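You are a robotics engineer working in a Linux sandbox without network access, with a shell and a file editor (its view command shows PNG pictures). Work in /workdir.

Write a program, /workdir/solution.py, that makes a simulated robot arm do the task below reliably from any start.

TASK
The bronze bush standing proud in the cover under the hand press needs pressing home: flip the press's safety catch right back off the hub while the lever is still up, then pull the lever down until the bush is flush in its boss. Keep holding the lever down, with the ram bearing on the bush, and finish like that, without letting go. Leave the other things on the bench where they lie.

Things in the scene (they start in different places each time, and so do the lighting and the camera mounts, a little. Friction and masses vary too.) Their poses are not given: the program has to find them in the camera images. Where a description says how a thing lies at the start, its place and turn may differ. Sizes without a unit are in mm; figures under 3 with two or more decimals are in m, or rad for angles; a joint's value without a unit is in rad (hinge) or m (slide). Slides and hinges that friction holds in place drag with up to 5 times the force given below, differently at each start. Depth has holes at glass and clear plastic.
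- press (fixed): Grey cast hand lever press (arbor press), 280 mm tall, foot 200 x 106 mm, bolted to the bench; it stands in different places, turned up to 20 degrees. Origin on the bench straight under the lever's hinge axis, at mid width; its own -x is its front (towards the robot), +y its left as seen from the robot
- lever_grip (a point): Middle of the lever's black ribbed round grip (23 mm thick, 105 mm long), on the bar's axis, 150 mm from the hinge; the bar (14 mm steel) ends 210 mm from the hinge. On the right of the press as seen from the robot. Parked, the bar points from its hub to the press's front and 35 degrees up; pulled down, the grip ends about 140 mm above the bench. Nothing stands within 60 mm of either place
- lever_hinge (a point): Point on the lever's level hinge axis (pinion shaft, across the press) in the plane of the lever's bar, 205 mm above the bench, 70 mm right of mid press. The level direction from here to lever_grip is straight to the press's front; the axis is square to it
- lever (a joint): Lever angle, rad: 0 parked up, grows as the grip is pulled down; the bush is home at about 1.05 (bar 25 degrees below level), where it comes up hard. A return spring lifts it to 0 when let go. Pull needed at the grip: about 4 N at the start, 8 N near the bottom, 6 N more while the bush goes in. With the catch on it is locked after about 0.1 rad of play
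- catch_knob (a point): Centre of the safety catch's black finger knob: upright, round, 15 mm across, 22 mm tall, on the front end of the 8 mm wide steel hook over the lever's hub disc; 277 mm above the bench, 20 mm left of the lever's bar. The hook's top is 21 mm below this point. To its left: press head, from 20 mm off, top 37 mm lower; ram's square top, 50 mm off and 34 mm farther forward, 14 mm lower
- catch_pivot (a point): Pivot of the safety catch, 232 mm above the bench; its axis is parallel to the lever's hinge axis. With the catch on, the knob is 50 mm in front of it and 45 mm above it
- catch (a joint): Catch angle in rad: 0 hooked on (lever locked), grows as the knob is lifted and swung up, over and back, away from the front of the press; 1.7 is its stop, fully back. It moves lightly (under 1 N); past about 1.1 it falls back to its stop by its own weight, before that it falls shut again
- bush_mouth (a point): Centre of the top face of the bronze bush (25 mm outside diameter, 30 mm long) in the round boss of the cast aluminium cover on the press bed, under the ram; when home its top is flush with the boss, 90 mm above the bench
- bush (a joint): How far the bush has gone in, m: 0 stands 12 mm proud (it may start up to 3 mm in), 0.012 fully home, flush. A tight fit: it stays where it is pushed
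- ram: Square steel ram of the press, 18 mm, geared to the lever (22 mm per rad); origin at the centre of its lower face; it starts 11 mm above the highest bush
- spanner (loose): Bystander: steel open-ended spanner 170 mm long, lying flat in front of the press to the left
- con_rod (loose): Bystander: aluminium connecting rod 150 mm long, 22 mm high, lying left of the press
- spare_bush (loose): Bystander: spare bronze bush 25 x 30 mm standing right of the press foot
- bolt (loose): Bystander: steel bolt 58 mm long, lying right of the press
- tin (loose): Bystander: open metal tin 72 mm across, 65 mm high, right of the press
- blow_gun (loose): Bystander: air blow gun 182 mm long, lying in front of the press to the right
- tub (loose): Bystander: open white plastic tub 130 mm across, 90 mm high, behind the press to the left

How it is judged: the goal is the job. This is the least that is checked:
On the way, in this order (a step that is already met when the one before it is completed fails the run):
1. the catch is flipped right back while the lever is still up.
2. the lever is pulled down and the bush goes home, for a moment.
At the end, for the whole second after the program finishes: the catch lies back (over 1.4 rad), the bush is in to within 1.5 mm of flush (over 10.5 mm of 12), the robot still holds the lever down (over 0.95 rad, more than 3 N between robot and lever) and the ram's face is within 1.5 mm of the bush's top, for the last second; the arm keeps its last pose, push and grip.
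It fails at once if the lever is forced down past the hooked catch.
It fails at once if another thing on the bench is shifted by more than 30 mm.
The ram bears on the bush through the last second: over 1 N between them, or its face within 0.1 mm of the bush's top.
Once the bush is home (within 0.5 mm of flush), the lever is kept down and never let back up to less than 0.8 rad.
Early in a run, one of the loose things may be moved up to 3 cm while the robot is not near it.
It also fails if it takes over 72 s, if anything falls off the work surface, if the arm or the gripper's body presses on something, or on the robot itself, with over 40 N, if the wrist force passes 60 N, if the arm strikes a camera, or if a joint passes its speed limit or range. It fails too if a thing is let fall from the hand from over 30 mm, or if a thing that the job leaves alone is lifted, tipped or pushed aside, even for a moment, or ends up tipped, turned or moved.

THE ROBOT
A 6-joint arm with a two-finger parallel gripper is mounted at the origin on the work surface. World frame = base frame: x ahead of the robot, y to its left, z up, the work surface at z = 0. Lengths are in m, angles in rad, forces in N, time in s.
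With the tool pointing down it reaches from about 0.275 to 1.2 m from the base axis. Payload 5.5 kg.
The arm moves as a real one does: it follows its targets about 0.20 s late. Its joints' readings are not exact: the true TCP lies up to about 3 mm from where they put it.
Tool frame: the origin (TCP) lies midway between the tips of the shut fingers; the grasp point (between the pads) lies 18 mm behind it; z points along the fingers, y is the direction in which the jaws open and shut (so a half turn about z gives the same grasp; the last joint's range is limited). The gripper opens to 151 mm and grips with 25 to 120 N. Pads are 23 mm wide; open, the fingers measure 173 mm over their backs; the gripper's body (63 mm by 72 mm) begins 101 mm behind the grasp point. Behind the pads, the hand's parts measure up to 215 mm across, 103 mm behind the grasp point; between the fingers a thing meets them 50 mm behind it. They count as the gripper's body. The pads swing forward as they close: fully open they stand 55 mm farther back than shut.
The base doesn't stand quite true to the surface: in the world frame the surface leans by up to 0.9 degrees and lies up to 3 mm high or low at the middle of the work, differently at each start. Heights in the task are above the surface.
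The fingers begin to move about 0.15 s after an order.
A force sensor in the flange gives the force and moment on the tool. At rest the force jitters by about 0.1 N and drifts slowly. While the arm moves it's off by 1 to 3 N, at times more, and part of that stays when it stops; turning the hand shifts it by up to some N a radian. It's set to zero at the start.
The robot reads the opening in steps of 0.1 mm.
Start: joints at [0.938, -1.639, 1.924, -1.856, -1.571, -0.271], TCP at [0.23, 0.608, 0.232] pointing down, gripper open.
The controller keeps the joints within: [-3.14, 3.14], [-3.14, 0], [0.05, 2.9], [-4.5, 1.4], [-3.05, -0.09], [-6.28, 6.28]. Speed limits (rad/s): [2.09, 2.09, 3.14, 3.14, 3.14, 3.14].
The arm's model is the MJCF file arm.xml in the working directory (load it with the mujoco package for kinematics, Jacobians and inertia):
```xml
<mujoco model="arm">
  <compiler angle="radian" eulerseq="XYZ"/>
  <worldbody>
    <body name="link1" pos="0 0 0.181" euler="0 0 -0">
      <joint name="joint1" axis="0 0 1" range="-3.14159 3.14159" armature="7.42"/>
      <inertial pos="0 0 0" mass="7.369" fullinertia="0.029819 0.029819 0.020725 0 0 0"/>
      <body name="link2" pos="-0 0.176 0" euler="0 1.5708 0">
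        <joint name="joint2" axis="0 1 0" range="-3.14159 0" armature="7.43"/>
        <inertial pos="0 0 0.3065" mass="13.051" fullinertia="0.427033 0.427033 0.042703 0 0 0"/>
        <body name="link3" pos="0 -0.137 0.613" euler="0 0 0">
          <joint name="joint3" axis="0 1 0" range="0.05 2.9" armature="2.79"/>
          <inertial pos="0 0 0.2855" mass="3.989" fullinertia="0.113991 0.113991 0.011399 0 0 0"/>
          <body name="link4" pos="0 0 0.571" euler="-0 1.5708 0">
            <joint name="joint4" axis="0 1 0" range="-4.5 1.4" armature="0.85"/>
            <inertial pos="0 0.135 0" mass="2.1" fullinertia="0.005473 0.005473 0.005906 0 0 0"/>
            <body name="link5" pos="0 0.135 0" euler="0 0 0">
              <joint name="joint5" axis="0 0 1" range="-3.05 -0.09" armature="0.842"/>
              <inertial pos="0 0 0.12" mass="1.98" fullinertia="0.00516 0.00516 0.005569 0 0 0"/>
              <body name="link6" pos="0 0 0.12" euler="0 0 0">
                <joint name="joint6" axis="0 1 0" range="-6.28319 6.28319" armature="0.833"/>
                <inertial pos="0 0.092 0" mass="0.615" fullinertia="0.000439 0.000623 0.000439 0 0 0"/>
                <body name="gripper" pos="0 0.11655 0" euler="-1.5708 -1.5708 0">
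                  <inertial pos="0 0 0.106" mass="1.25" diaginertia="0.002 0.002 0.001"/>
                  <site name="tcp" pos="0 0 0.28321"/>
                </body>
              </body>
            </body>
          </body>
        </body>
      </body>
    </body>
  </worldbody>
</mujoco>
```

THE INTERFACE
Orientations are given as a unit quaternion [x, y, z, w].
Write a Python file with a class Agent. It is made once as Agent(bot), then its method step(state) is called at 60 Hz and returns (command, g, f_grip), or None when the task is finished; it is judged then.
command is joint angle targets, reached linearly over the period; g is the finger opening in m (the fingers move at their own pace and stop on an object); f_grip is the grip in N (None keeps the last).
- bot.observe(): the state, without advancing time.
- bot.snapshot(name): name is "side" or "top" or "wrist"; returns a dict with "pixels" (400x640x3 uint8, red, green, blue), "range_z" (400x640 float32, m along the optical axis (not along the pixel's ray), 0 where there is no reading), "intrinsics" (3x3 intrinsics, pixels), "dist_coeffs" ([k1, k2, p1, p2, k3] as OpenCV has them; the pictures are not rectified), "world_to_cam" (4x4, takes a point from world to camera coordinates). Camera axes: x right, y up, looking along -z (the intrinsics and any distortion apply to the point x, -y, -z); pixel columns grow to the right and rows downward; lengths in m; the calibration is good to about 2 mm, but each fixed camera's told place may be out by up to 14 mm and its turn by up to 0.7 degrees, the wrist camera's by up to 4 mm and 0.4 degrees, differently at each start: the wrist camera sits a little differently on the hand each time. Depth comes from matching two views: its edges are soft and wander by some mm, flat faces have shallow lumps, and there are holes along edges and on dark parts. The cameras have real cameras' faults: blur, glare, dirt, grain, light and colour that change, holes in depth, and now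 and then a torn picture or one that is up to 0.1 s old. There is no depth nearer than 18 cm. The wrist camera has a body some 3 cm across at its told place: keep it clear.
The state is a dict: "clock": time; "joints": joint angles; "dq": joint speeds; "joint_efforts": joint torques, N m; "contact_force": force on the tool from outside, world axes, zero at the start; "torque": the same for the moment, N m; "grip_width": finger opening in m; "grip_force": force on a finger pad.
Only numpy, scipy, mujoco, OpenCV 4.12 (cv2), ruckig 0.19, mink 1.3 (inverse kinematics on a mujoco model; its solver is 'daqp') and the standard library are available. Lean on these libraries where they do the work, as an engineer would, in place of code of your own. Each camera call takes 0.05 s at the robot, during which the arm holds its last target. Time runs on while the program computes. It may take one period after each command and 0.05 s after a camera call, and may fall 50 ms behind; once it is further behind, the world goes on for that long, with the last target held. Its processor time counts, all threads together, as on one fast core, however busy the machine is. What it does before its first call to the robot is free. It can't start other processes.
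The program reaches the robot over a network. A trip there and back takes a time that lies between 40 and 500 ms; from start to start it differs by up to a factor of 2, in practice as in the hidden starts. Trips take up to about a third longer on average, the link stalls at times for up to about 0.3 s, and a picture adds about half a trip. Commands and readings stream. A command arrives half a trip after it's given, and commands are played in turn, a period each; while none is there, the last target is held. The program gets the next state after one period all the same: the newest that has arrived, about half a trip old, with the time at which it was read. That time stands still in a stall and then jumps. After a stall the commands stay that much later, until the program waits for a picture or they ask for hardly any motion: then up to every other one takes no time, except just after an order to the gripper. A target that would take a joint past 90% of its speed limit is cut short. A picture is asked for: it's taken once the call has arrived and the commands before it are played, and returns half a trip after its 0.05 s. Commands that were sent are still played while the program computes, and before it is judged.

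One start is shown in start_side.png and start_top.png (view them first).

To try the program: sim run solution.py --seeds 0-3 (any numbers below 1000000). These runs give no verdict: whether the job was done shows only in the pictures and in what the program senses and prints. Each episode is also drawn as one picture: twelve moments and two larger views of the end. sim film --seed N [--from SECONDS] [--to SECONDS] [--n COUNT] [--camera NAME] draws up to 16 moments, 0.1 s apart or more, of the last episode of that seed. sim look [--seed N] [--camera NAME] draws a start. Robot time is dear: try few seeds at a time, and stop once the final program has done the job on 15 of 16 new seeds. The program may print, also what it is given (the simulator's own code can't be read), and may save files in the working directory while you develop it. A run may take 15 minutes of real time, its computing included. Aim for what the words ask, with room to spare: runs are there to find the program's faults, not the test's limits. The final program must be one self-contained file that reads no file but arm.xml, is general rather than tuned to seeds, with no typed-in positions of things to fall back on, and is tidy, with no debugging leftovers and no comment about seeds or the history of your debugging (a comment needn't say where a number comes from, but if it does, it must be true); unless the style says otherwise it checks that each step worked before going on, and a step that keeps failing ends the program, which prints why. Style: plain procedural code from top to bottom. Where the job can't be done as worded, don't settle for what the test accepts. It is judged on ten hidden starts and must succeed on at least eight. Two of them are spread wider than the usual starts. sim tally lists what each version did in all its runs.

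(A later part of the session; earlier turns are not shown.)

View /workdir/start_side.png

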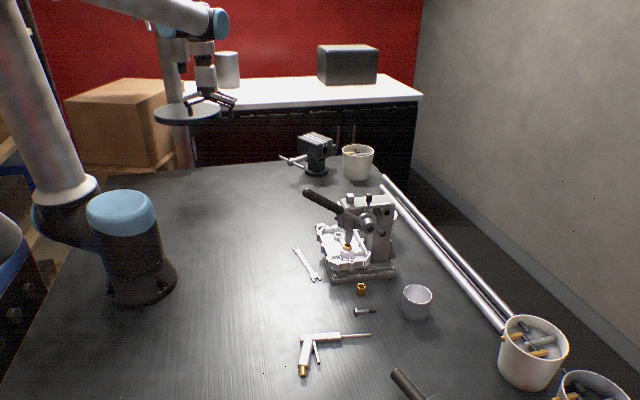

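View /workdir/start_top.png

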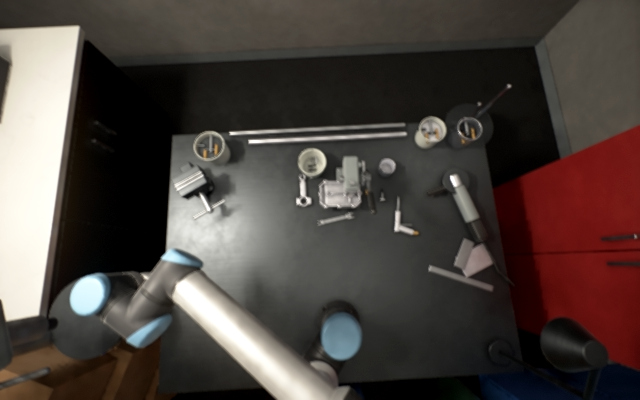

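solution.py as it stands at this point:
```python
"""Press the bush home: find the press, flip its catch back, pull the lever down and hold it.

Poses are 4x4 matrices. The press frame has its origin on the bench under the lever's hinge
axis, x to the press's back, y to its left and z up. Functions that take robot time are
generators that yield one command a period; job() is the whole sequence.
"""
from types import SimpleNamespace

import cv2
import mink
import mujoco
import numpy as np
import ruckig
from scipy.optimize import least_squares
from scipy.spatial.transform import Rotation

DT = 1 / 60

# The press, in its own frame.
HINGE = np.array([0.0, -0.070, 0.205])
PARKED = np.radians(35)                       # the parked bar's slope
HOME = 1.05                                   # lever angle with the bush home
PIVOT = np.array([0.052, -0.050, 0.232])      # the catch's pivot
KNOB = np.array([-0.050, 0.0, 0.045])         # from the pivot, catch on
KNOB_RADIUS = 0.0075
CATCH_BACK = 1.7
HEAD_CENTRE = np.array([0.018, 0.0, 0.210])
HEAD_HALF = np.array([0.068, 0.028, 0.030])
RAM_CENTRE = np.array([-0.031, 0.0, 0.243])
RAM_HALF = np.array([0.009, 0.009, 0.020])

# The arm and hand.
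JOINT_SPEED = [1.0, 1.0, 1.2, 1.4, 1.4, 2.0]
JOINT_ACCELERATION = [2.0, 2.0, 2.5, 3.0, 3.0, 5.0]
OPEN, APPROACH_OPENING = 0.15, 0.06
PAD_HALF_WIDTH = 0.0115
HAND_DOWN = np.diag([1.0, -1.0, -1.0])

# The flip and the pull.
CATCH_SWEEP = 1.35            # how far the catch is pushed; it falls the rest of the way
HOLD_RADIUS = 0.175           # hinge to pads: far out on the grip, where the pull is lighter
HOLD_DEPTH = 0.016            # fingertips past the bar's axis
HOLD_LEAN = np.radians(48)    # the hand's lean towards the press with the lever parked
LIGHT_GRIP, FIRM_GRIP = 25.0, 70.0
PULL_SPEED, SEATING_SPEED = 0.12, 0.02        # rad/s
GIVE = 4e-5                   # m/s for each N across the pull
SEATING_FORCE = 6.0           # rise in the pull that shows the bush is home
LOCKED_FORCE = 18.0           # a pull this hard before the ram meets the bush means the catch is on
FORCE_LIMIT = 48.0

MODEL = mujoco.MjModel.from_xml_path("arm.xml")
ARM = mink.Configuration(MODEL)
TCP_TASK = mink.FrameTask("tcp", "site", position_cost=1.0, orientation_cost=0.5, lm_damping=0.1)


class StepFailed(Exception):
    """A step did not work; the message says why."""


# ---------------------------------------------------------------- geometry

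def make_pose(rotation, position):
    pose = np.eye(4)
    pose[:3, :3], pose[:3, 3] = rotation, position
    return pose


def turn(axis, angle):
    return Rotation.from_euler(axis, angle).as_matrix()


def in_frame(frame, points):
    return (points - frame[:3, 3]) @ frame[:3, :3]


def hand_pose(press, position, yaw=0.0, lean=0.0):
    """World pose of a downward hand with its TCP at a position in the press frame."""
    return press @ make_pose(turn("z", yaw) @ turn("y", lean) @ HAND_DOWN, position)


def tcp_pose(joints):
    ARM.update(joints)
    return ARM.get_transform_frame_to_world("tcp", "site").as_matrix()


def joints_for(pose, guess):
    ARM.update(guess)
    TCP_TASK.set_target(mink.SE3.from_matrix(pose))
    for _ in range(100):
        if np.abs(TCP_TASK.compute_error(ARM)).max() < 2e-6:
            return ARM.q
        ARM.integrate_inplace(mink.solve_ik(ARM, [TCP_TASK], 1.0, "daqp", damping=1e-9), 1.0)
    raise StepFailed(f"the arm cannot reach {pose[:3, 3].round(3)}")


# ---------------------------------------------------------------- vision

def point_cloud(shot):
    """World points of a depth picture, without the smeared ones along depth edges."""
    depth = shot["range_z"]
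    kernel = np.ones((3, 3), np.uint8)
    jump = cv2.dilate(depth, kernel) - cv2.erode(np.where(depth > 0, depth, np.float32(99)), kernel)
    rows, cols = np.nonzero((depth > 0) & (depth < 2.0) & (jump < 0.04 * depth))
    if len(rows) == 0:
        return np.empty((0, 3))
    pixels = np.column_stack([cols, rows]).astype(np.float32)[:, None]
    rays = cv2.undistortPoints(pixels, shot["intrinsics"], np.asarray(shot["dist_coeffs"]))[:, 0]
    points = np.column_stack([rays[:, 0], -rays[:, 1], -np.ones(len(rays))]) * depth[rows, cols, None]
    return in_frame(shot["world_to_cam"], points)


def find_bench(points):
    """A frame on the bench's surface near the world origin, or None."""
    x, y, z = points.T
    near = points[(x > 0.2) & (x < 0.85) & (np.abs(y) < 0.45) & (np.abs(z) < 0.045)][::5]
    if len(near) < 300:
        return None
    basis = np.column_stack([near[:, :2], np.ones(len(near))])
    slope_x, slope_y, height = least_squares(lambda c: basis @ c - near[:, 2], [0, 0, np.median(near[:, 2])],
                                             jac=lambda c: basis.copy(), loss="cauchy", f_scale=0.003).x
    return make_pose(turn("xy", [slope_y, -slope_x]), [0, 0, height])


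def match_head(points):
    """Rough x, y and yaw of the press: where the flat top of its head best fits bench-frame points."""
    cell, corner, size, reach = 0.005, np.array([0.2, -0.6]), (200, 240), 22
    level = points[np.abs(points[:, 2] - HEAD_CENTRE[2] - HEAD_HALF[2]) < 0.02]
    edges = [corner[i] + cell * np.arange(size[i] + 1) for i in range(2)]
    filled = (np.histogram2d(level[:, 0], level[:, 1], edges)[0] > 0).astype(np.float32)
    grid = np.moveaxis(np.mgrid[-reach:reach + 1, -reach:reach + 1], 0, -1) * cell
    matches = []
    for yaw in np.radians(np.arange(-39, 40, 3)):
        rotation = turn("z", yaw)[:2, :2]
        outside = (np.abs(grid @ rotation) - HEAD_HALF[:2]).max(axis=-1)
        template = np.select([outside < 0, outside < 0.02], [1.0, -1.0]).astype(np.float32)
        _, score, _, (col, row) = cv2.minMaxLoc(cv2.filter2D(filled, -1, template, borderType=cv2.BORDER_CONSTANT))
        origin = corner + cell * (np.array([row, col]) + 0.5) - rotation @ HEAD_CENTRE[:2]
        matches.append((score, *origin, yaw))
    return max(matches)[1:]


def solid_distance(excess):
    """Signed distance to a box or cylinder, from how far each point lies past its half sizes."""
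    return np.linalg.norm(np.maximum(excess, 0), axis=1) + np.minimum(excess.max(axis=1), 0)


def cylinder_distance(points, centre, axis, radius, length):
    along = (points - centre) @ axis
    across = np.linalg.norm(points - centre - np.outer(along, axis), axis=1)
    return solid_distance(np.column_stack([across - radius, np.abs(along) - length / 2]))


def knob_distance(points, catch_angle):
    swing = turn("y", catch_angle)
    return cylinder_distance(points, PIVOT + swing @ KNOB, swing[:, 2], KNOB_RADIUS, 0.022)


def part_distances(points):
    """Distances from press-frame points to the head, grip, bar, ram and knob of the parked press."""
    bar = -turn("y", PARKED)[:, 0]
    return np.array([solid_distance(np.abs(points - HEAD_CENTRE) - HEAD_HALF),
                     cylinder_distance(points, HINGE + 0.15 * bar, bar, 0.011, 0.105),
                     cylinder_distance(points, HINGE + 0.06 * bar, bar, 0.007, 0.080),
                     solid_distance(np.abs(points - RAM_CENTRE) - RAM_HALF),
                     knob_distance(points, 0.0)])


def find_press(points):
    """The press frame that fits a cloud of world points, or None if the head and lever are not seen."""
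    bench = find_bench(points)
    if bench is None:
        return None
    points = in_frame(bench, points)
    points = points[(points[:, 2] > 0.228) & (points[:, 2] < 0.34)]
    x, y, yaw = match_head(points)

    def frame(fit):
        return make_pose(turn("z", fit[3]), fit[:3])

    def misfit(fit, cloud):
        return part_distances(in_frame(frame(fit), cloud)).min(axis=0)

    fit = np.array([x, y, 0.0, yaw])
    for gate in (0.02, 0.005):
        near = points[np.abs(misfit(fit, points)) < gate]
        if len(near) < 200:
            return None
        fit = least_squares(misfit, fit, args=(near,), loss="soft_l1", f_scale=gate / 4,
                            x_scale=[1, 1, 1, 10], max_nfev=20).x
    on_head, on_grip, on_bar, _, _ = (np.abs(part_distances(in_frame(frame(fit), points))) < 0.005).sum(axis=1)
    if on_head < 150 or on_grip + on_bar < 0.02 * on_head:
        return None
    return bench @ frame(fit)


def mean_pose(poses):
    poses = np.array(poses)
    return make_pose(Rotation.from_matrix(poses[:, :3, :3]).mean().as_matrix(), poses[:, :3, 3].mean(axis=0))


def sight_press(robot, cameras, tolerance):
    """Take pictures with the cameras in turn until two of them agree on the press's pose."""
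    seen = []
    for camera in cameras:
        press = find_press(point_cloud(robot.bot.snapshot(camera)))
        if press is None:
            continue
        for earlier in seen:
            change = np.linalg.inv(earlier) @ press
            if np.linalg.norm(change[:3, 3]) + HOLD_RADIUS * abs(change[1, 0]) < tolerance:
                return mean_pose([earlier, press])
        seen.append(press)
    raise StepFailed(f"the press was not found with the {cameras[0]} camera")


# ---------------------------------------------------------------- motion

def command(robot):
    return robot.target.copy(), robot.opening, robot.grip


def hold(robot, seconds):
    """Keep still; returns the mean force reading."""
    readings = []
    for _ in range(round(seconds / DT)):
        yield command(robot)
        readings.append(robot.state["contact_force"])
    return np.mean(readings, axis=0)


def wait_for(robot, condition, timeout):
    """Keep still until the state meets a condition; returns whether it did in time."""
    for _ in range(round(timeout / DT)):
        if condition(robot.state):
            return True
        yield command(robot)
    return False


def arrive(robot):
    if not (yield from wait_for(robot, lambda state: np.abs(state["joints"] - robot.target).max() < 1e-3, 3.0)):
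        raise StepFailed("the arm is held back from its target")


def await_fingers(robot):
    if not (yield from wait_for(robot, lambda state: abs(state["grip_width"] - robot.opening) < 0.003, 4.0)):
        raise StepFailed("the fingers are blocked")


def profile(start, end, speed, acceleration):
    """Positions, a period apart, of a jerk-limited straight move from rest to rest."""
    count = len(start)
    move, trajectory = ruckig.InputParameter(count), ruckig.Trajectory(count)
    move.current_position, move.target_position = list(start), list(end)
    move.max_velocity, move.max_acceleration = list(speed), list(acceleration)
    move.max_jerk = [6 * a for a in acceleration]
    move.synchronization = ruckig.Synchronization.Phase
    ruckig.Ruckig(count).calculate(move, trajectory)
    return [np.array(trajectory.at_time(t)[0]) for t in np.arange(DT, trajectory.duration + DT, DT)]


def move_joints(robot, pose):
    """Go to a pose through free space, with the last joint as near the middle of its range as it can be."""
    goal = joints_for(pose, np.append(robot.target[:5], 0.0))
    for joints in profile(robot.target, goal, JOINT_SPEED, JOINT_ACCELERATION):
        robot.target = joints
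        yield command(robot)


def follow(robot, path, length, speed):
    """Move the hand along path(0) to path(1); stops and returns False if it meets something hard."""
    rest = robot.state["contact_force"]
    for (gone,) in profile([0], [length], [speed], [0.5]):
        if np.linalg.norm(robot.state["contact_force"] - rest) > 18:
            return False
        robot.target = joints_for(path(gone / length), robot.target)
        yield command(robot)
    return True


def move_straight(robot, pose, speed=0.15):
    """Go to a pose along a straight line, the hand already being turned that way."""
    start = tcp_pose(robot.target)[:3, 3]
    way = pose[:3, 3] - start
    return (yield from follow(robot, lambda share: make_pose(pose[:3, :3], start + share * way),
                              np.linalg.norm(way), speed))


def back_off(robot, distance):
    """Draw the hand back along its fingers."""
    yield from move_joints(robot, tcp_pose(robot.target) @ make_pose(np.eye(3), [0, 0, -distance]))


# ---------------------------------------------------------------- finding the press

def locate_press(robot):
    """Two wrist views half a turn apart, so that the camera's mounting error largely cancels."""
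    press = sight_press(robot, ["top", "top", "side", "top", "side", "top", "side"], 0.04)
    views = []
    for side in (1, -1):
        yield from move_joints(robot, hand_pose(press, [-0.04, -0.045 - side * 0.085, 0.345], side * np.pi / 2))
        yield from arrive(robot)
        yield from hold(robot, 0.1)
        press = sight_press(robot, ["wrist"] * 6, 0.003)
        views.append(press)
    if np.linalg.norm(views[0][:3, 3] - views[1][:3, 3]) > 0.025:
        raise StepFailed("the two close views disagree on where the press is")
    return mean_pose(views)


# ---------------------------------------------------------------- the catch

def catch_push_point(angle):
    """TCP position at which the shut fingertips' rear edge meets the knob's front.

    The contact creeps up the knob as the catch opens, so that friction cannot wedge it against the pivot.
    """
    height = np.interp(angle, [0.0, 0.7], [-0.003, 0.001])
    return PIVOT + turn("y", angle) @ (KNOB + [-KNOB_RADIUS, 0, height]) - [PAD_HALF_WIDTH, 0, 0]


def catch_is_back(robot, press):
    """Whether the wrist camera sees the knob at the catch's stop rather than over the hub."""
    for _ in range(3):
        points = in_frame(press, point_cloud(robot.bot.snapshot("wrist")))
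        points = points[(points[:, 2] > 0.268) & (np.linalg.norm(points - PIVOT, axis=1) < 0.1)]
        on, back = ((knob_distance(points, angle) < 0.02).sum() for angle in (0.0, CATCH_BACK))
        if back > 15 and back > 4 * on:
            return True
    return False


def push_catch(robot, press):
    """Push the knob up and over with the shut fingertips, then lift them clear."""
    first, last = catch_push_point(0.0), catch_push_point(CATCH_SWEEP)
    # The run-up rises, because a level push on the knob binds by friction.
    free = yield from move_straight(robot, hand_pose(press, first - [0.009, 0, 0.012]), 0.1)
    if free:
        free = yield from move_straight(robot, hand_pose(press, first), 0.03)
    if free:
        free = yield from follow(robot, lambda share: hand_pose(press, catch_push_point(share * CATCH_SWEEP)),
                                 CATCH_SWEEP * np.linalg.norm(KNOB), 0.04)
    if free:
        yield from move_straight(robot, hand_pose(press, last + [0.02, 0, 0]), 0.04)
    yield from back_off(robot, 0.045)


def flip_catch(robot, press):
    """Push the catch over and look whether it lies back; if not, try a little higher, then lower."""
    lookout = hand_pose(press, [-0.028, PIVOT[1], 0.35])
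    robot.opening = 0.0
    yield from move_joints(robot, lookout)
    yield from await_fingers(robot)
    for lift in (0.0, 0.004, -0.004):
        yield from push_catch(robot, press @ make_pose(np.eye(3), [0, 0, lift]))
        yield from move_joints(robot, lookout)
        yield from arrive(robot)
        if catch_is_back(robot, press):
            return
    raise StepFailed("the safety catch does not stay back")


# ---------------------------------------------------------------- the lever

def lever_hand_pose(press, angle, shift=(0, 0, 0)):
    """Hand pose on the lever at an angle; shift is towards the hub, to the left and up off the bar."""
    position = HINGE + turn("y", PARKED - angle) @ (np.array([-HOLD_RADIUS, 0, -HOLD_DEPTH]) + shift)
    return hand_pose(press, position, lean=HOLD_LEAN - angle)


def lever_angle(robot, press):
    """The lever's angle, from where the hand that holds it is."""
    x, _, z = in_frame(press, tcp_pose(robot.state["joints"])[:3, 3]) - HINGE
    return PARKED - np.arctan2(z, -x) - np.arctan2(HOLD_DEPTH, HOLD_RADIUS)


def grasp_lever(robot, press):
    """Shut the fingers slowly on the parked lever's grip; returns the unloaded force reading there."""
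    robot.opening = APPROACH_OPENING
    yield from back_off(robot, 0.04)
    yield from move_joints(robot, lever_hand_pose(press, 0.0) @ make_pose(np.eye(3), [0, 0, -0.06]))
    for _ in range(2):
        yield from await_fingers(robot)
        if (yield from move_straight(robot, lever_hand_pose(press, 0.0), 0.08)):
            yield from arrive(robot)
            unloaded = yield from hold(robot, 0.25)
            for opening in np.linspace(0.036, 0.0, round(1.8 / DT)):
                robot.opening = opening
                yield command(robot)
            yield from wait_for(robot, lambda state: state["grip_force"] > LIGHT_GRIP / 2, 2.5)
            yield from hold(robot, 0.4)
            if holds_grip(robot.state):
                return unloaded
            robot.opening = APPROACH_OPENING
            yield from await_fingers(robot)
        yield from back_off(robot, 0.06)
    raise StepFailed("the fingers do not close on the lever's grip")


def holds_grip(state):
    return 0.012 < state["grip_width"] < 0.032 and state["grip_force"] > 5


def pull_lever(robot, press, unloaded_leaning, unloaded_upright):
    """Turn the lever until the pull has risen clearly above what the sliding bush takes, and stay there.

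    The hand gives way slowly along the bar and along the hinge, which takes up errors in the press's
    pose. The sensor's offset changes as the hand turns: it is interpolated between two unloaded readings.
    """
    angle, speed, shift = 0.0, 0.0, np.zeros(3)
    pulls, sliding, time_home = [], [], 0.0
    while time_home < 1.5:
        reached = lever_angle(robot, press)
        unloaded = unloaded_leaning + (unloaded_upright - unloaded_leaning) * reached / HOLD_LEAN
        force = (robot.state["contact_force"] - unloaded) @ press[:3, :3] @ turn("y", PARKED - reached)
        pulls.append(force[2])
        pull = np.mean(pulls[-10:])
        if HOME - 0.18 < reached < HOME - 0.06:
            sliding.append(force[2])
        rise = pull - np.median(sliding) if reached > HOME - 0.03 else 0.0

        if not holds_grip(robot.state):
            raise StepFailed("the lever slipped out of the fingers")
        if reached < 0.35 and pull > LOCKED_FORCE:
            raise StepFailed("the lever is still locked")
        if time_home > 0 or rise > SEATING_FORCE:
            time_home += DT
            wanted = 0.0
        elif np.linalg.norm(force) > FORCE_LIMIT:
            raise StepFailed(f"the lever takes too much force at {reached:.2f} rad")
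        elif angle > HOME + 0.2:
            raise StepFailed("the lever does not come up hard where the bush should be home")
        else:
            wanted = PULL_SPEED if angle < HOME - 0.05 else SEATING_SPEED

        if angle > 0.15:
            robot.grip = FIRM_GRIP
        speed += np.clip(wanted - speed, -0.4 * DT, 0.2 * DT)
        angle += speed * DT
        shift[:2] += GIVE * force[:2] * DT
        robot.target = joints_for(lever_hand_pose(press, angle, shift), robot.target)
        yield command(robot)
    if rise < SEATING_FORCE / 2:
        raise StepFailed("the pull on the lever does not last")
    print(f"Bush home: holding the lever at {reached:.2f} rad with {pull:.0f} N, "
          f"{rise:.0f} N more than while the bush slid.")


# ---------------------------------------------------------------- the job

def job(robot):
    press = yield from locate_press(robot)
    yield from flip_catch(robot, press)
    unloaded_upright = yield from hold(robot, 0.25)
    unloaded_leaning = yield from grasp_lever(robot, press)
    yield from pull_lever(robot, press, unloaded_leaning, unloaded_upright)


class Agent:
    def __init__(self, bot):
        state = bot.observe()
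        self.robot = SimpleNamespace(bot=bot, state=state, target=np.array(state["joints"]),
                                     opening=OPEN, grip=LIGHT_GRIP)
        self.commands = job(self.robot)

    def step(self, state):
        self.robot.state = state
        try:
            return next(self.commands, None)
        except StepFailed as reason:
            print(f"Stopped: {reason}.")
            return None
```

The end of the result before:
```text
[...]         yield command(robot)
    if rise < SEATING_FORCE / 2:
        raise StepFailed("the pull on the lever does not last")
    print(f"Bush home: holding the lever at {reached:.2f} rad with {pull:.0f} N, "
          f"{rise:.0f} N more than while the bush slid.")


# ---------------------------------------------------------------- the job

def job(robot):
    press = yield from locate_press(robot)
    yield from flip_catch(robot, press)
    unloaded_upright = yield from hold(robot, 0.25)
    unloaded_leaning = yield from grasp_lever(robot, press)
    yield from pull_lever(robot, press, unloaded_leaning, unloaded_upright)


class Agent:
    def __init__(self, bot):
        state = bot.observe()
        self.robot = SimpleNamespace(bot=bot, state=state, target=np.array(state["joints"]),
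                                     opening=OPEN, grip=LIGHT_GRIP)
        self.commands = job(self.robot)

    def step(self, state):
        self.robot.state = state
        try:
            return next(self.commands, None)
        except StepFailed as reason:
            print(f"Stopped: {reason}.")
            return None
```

```bash
cd /workdir; python - <<'E'
s=open('solution.py').read()
def rep(a,b):
    global s
    assert s.count(a)==1,a
    s=s.replace(a,b)
a=s.index('def profile'); b=s.index('def move_joints')
s=s[:a]+'''def profile(way, speed, acceleration):
    """Shares of the way gone, a period apart, in a jerk-limited move within each axis's limits."""
    length = np.maximum(np.abs(way), 1e-4)
    move, trajectory = ruckig.InputParameter(1), ruckig.Trajectory(1)
    move.current_position, move.target_position = [0.0], [1.0]
    move.max_velocity, move.max_acceleration = [np.min(speed / length)], [np.min(acceleration / length)]
    move.max_jerk = [6 * move.max_acceleration[0]]
    ruckig.Ruckig(1).calculate(move, trajectory)
    return [trajectory.at_time(t)[0][0] for t in np.arange(DT, trajectory.duration + DT, DT)]


'''+s[b:]
rep('''    goal = joints_for(pose, np.append(robot.target[:5], 0.0))
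    for joints in profile(robot.target, goal, JOINT_SPEED, JOINT_ACCELERATION):
        robot.target = joints
''','''    start = robot.target
    way = joints_for(pose, np.append(start[:5], 0.0)) - start
    for share in profile(way, JOINT_SPEED, JOINT_ACCELERATION):
        robot.target = start + share * way
''')
rep("for (gone,) in profile([0], [length], [speed], [0.5]):","for share in profile(length, speed, HAND_ACCELERATION):")
rep("path(gone / length)","path(share)")
rep("rest) > 18:","rest) > BLOCKED_FORCE:")
rep("pose, speed=0.15)","pose, speed)")
rep("OPEN, APPROACH_OPENING =","HAND_ACCELERATION = 0.5\nBLOCKED_FORCE = 18.0          # ends a move near the press\nOPEN, APPROACH_OPENING =")
open('solution.py','w').write(s)
E
python -c "
import solution as S,numpy as np
p=S.profile(np.array([1,0,-.2,0,0,3.1]),S.JOINT_SPEED,S.JOINT_ACCELERATION);print(len(p),p[-1],np.diff(p).max()*60*3.1);p=S.profile(.015,.03,.5);print(len(p),p[-1])" && sim run solution.py --seeds 100-107 | tee f1.txt
```

```text
127 1.0 2.0000000000000395
42 1.0
seed 100: ran (38.02 s, 1.34 s of it while the program computed)
  peaks (forces smoothed over 0.04 s; joint_speed as a share of its limit): {'wrist_N': 22.13, 'joint_speed': 0.63}
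  printed:
    Bush home: holding the lever at 1.07 rad with 22 N, 8 N more than while the bush slid.
seed 101: ran (39.35 s, 1.51 s of it while the program computed)
  peaks (forces smoothed over 0.04 s; joint_speed as a share of its limit): {'wrist_N': 23.19, 'joint_speed': 0.63}
  printed:
    Bush home: holding the lever at 1.07 rad with 22 N, 9 N more than while the bush slid.
seed 102: ran (39.56 s, 1.42 s of it while the program computed)
  peaks (forces smoothed over 0.04 s; joint_speed as a share of its limit): {'wrist_N': 22.81, 'joint_speed': 0.63}
  printed:
    Bush home: holding the lever at 1.07 rad with 23 N, 9 N more than while the bush slid.
seed 103: ran (39.56 s, 1.38 s of it while the program computed)
  peaks (forces smoothed over 0.04 s; joint_speed as a share of its limit): {'wrist_N': 22.81, 'joint_speed': 0.63}
  printed:
    Bush home: holding the lever at 1.07 rad with 22 N, 8 N more than while the bush slid.
seed 104: ran (39.98 s, 1.49 s of it while the program computed)
  peaks (forces smoothed over 0.04 s; joint_speed as a share of its limit): {'wrist_N': 23.04, 'joint_speed': 0.63}
  printed:
    Bush home: holding the lever at 1.07 rad with 22 N, 8 N more than while the bush slid.
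seed 105: ran (37.82 s, 1.35 s of it while the program computed)
  peaks (forces smoothed over 0.04 s; joint_speed as a share of its limit): {'wrist_N': 23.01, 'joint_speed': 0.63}
  printed:
    Bush home: holding the lever at 1.07 rad with 22 N, 9 N more than while the bush slid.
seed 106: ran (38.61 s, 1.43 s of it while the program computed)
  peaks (forces smoothed over 0.04 s; joint_speed as a share of its limit): {'wrist_N': 22.47, 'joint_speed': 0.63}
  printed:
    Bush home: holding the lever at 1.07 rad with 22 N, 8 N more than while the bush slid.
seed 107: ran (37.96 s, 1.3 s of it while the program computed)
  peaks (forces smoothed over 0.04 s; joint_speed as a share of its limit): {'wrist_N': 22.73, 'joint_speed': 0.63}
  printed:
    Bush home: holding the lever at 1.07 rad with 22 N, 8 N more than while the bush slid.
seed 100 drawn, picture: /workdir/pics/film_18_100.png
seed 101 drawn, picture: /workdir/pics/film_18_101.png
seed 102 drawn, picture: /workdir/pics/film_18_102.png
seed 103 drawn, picture: /workdir/pics/film_18_103.png
seed 104 drawn, picture: /workdir/pics/film_18_104.png
seed 105 drawn, picture: /workdir/pics/film_18_105.png
seed 106 drawn, picture: /workdir/pics/film_18_106.png
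seed 107 drawn, picture: /workdir/pics/film_18_107.png
8 run
```

```bash
cd /workdir; sim tally; ls pics; md5sum solution.py; cat > m.py <<'E'
import cv2,numpy as np,sys
t=[cv2.resize(cv2.imread(f)[675:],None,fx=.8,fy=.8,interpolation=cv2.INTER_AREA) for f in sys.argv[1:]]
cv2.imwrite('a.png',np.vstack([np.hstack(t[i:i+2]) for i in range(0,len(t),2)]))
E
python m.py pics/film_18_10*.png
```

View /workdir/a.png

```text
version 1, e0.py: 2 runs, on seeds 0-1; peak wrist force 0 N, highest fall 0 mm, largest shift of a thing to be left alone 0 mm
version 2, e1.py: 1 runs, on seeds 0; peak wrist force 3 N, highest fall 0 mm, largest shift of a thing to be left alone 0 mm
version 3, dev.py: 1 runs, on seeds 0; peak wrist force 35 N, highest fall 0 mm, largest shift of a thing to be left alone 0 mm
version 4, dev.py: 4 runs, on seeds 1-4; peak wrist force 23 N, highest fall 0 mm, largest shift of a thing to be left alone 0 mm
version 5, dev.py: 2 runs, on seeds 2,4; peak wrist force 23 N, highest fall 0 mm, largest shift of a thing to be left alone 0 mm
version 6, solution.py as it stands: 8 runs, on seeds 100-107; peak wrist force 23 N, highest fall 0 mm, largest shift of a thing to be left alone 0 mm
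film_10_4.png
film_18_100.png
film_18_101.png
film_18_102.png
film_18_103.png
film_18_104.png
film_18_105.png
film_18_106.png
film_18_107.png
film_3_0.png
film_4_0.png
film_8_1.png
film_8_2.png
film_8_3.png
film_8_4.png
film_9_2.png
look_1.png
look_2.png
75915ae98ffd8823bd54206c5eaa6bba  solution.py
```

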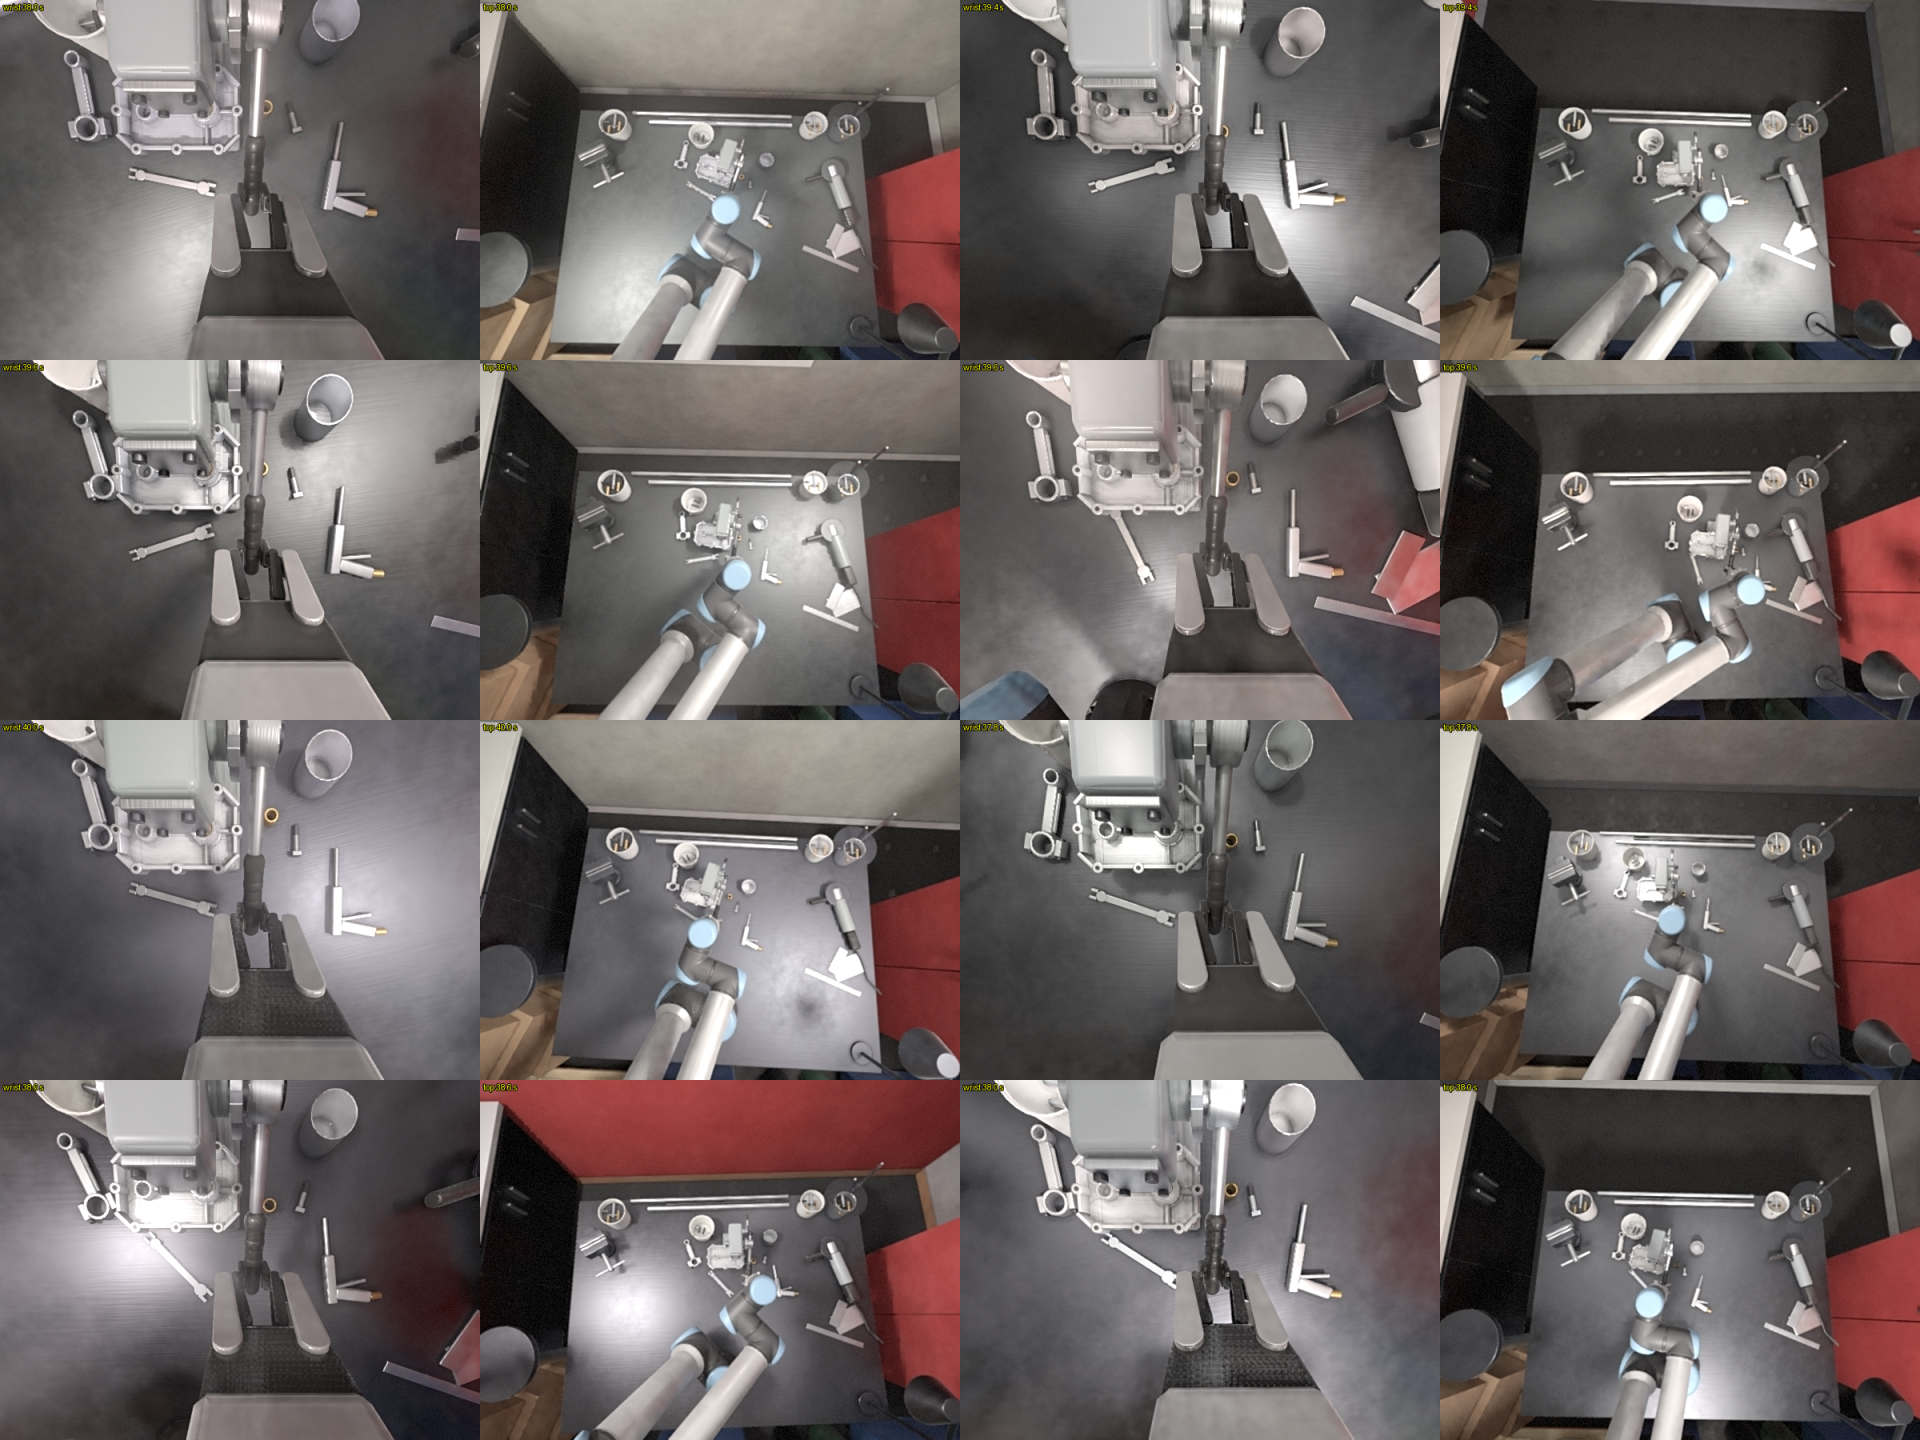

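```bash
cd /workdir; sim run solution.py --seeds 108-115 | tee f2.txt | grep -v drawn; python m.py $(grep -o '/workdir/pics/.*png' f2.txt); sim tally | tail -1; md5sum solution.py
python - <<'E'
import cv2,numpy as np,re
fs=re.findall(r'/workdir/pics/\S+png',open('f1.txt').read()+open('f2.txt').read())
t=[cv2.resize(cv2.imread(f)[520:640,1010:1170],None,fx=3,fy=3,interpolation=2) for f in fs]
cv2.imwrite('b.png',np.vstack([np.hstack(t[i:i+4]) for i in range(0,16,4)]))
E
```

View /workdir/a.png

View /workdir/b.png

```text
seed 108: ran (37.67 s, 1.32 s of it while the program computed)
  peaks (forces smoothed over 0.04 s; joint_speed as a share of its limit): {'wrist_N': 22.26, 'joint_speed': 0.63}
  printed:
    Bush home: holding the lever at 1.07 rad with 22 N, 8 N more than while the bush slid.
seed 109: ran (40.03 s, 1.32 s of it while the program computed)
  peaks (forces smoothed over 0.04 s; joint_speed as a share of its limit): {'wrist_N': 23.62, 'joint_speed': 0.63}
  printed:
    Bush home: holding the lever at 1.07 rad with 23 N, 9 N more than while the bush slid.
seed 110: ran (39.21 s, 1.51 s of it while the program computed)
  peaks (forces smoothed over 0.04 s; joint_speed as a share of its limit): {'wrist_N': 23.36, 'joint_speed': 0.63}
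  printed:
    Bush home: holding the lever at 1.07 rad with 22 N, 9 N more than while the bush slid.
seed 111: ran (40.63 s, 1.4 s of it while the program computed)
  peaks (forces smoothed over 0.04 s; joint_speed as a share of its limit): {'wrist_N': 22.88, 'joint_speed': 0.63}
  printed:
    Bush home: holding the lever at 1.07 rad with 22 N, 9 N more than while the bush slid.
seed 112: ran (38.48 s, 1.32 s of it while the program computed)
  peaks (forces smoothed over 0.04 s; joint_speed as a share of its limit): {'wrist_N': 23.29, 'joint_speed': 0.63}
  printed:
    Bush home: holding the lever at 1.07 rad with 23 N, 8 N more than while the bush slid.
seed 113: ran (40.3 s, 1.43 s of it while the program computed)
  peaks (forces smoothed over 0.04 s; joint_speed as a share of its limit): {'wrist_N': 22.89, 'joint_speed': 0.63}
  printed:
    Bush home: holding the lever at 1.07 rad with 22 N, 9 N more than while the bush slid.
seed 114: ran (39.85 s, 1.45 s of it while the program computed)
  peaks (forces smoothed over 0.04 s; joint_speed as a share of its limit): {'wrist_N': 23.32, 'joint_speed': 0.63}
  printed:
    Bush home: holding the lever at 1.07 rad with 23 N, 9 N more than while the bush slid.
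seed 115: ran (37.92 s, 1.33 s of it while the program computed)
  peaks (forces smoothed over 0.04 s; joint_speed as a share of its limit): {'wrist_N': 22.51, 'joint_speed': 0.63}
  printed:
    Bush home: holding the lever at 1.07 rad with 22 N, 8 N more than while the bush slid.
8 run
version 6, solution.py as it stands: 16 runs, on seeds 100-115; peak wrist force 24 N, highest fall 0 mm, largest shift of a thing to be left alone 0 mm
75915ae98ffd8823bd54206c5eaa6bba  solution.py
```

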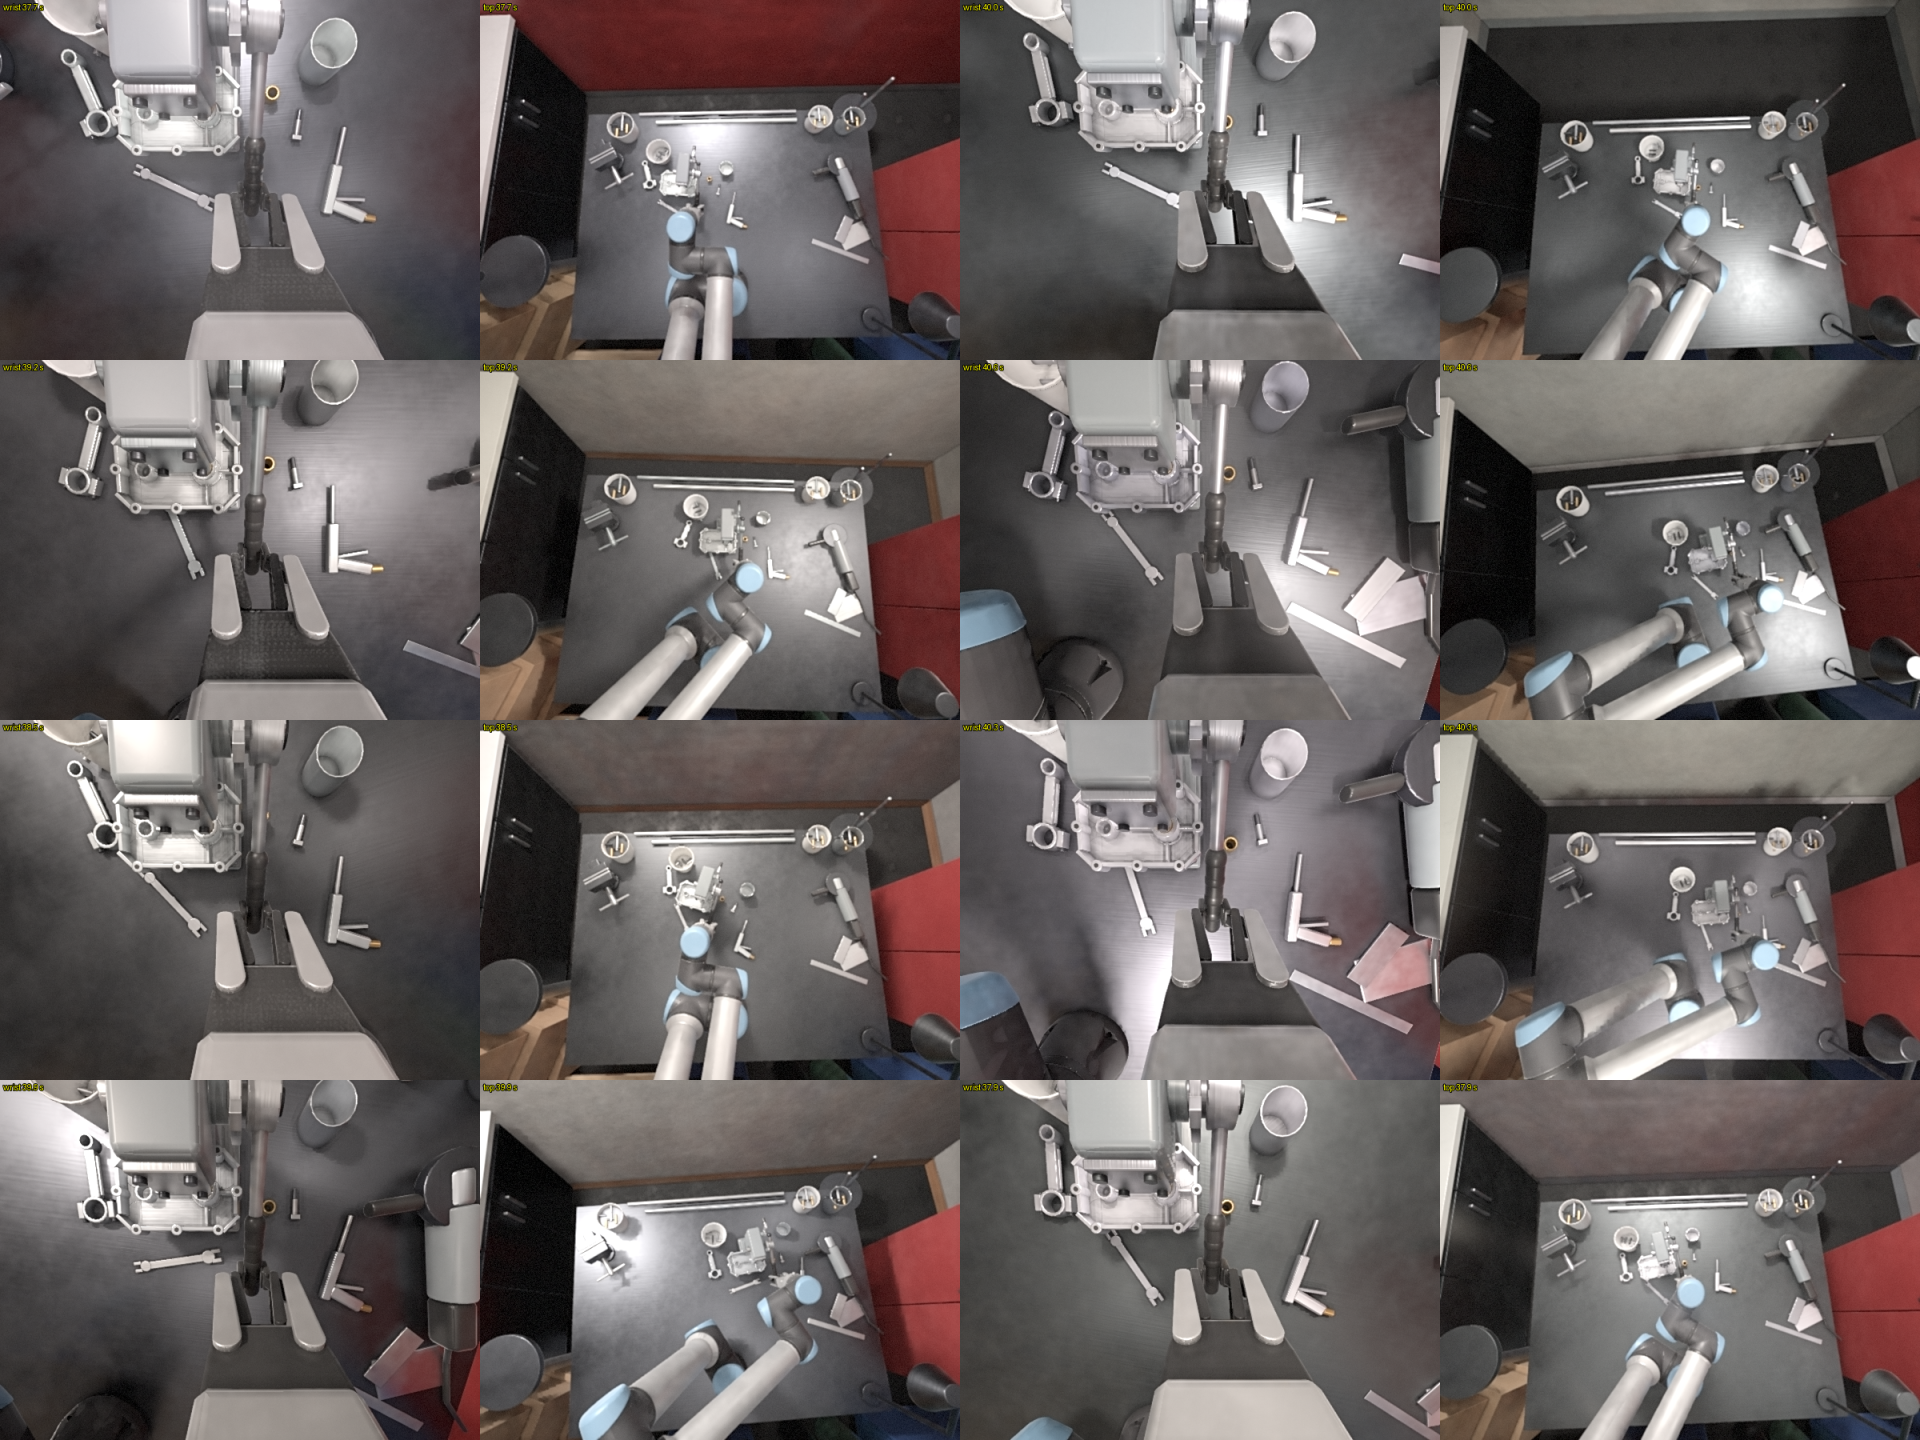

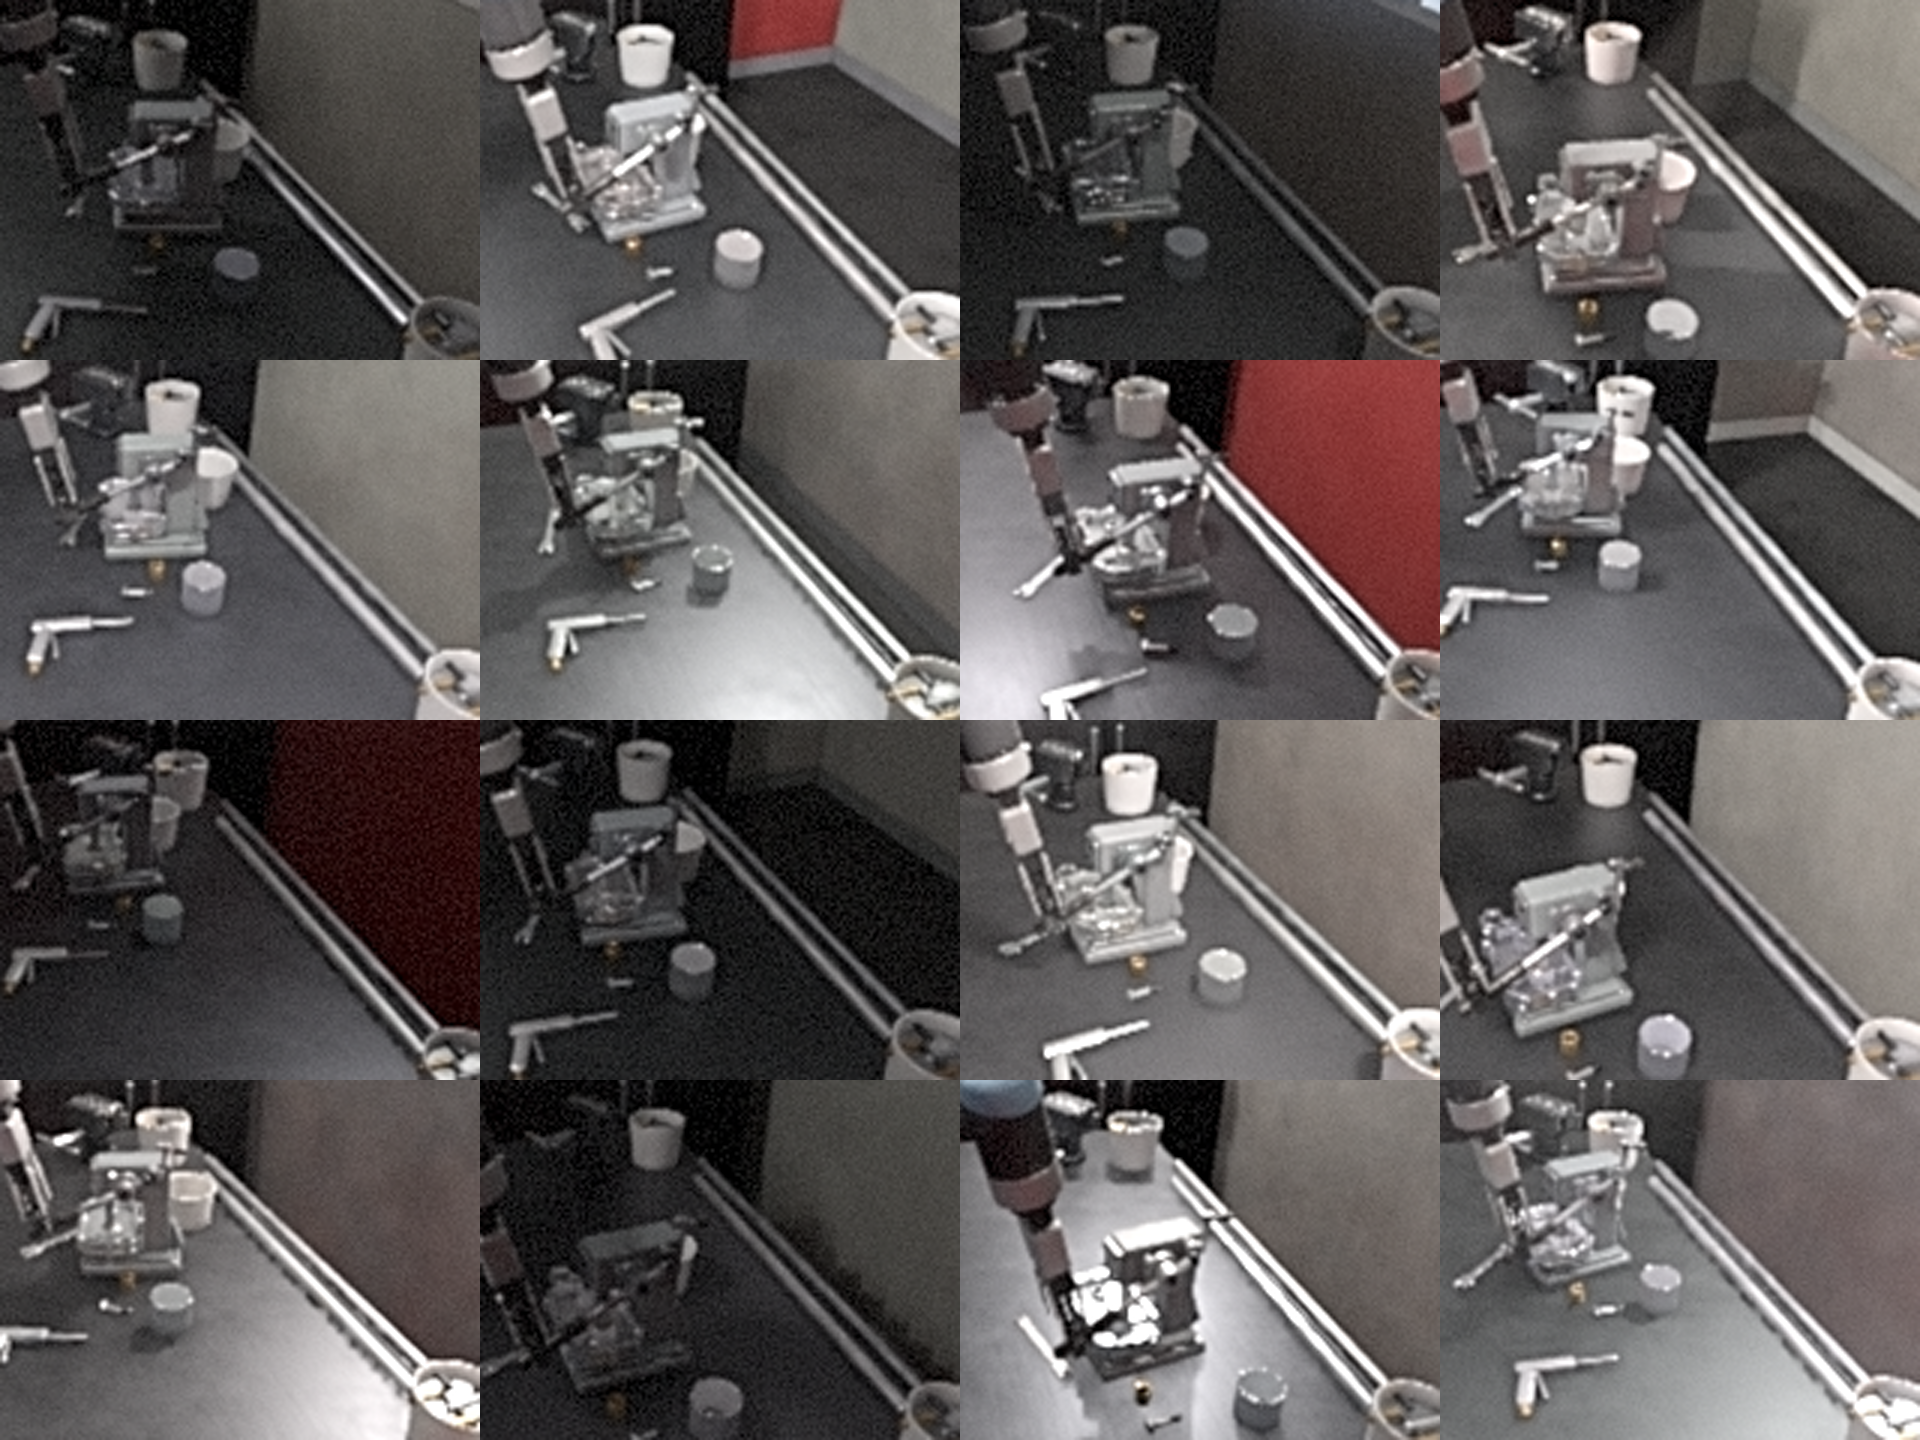

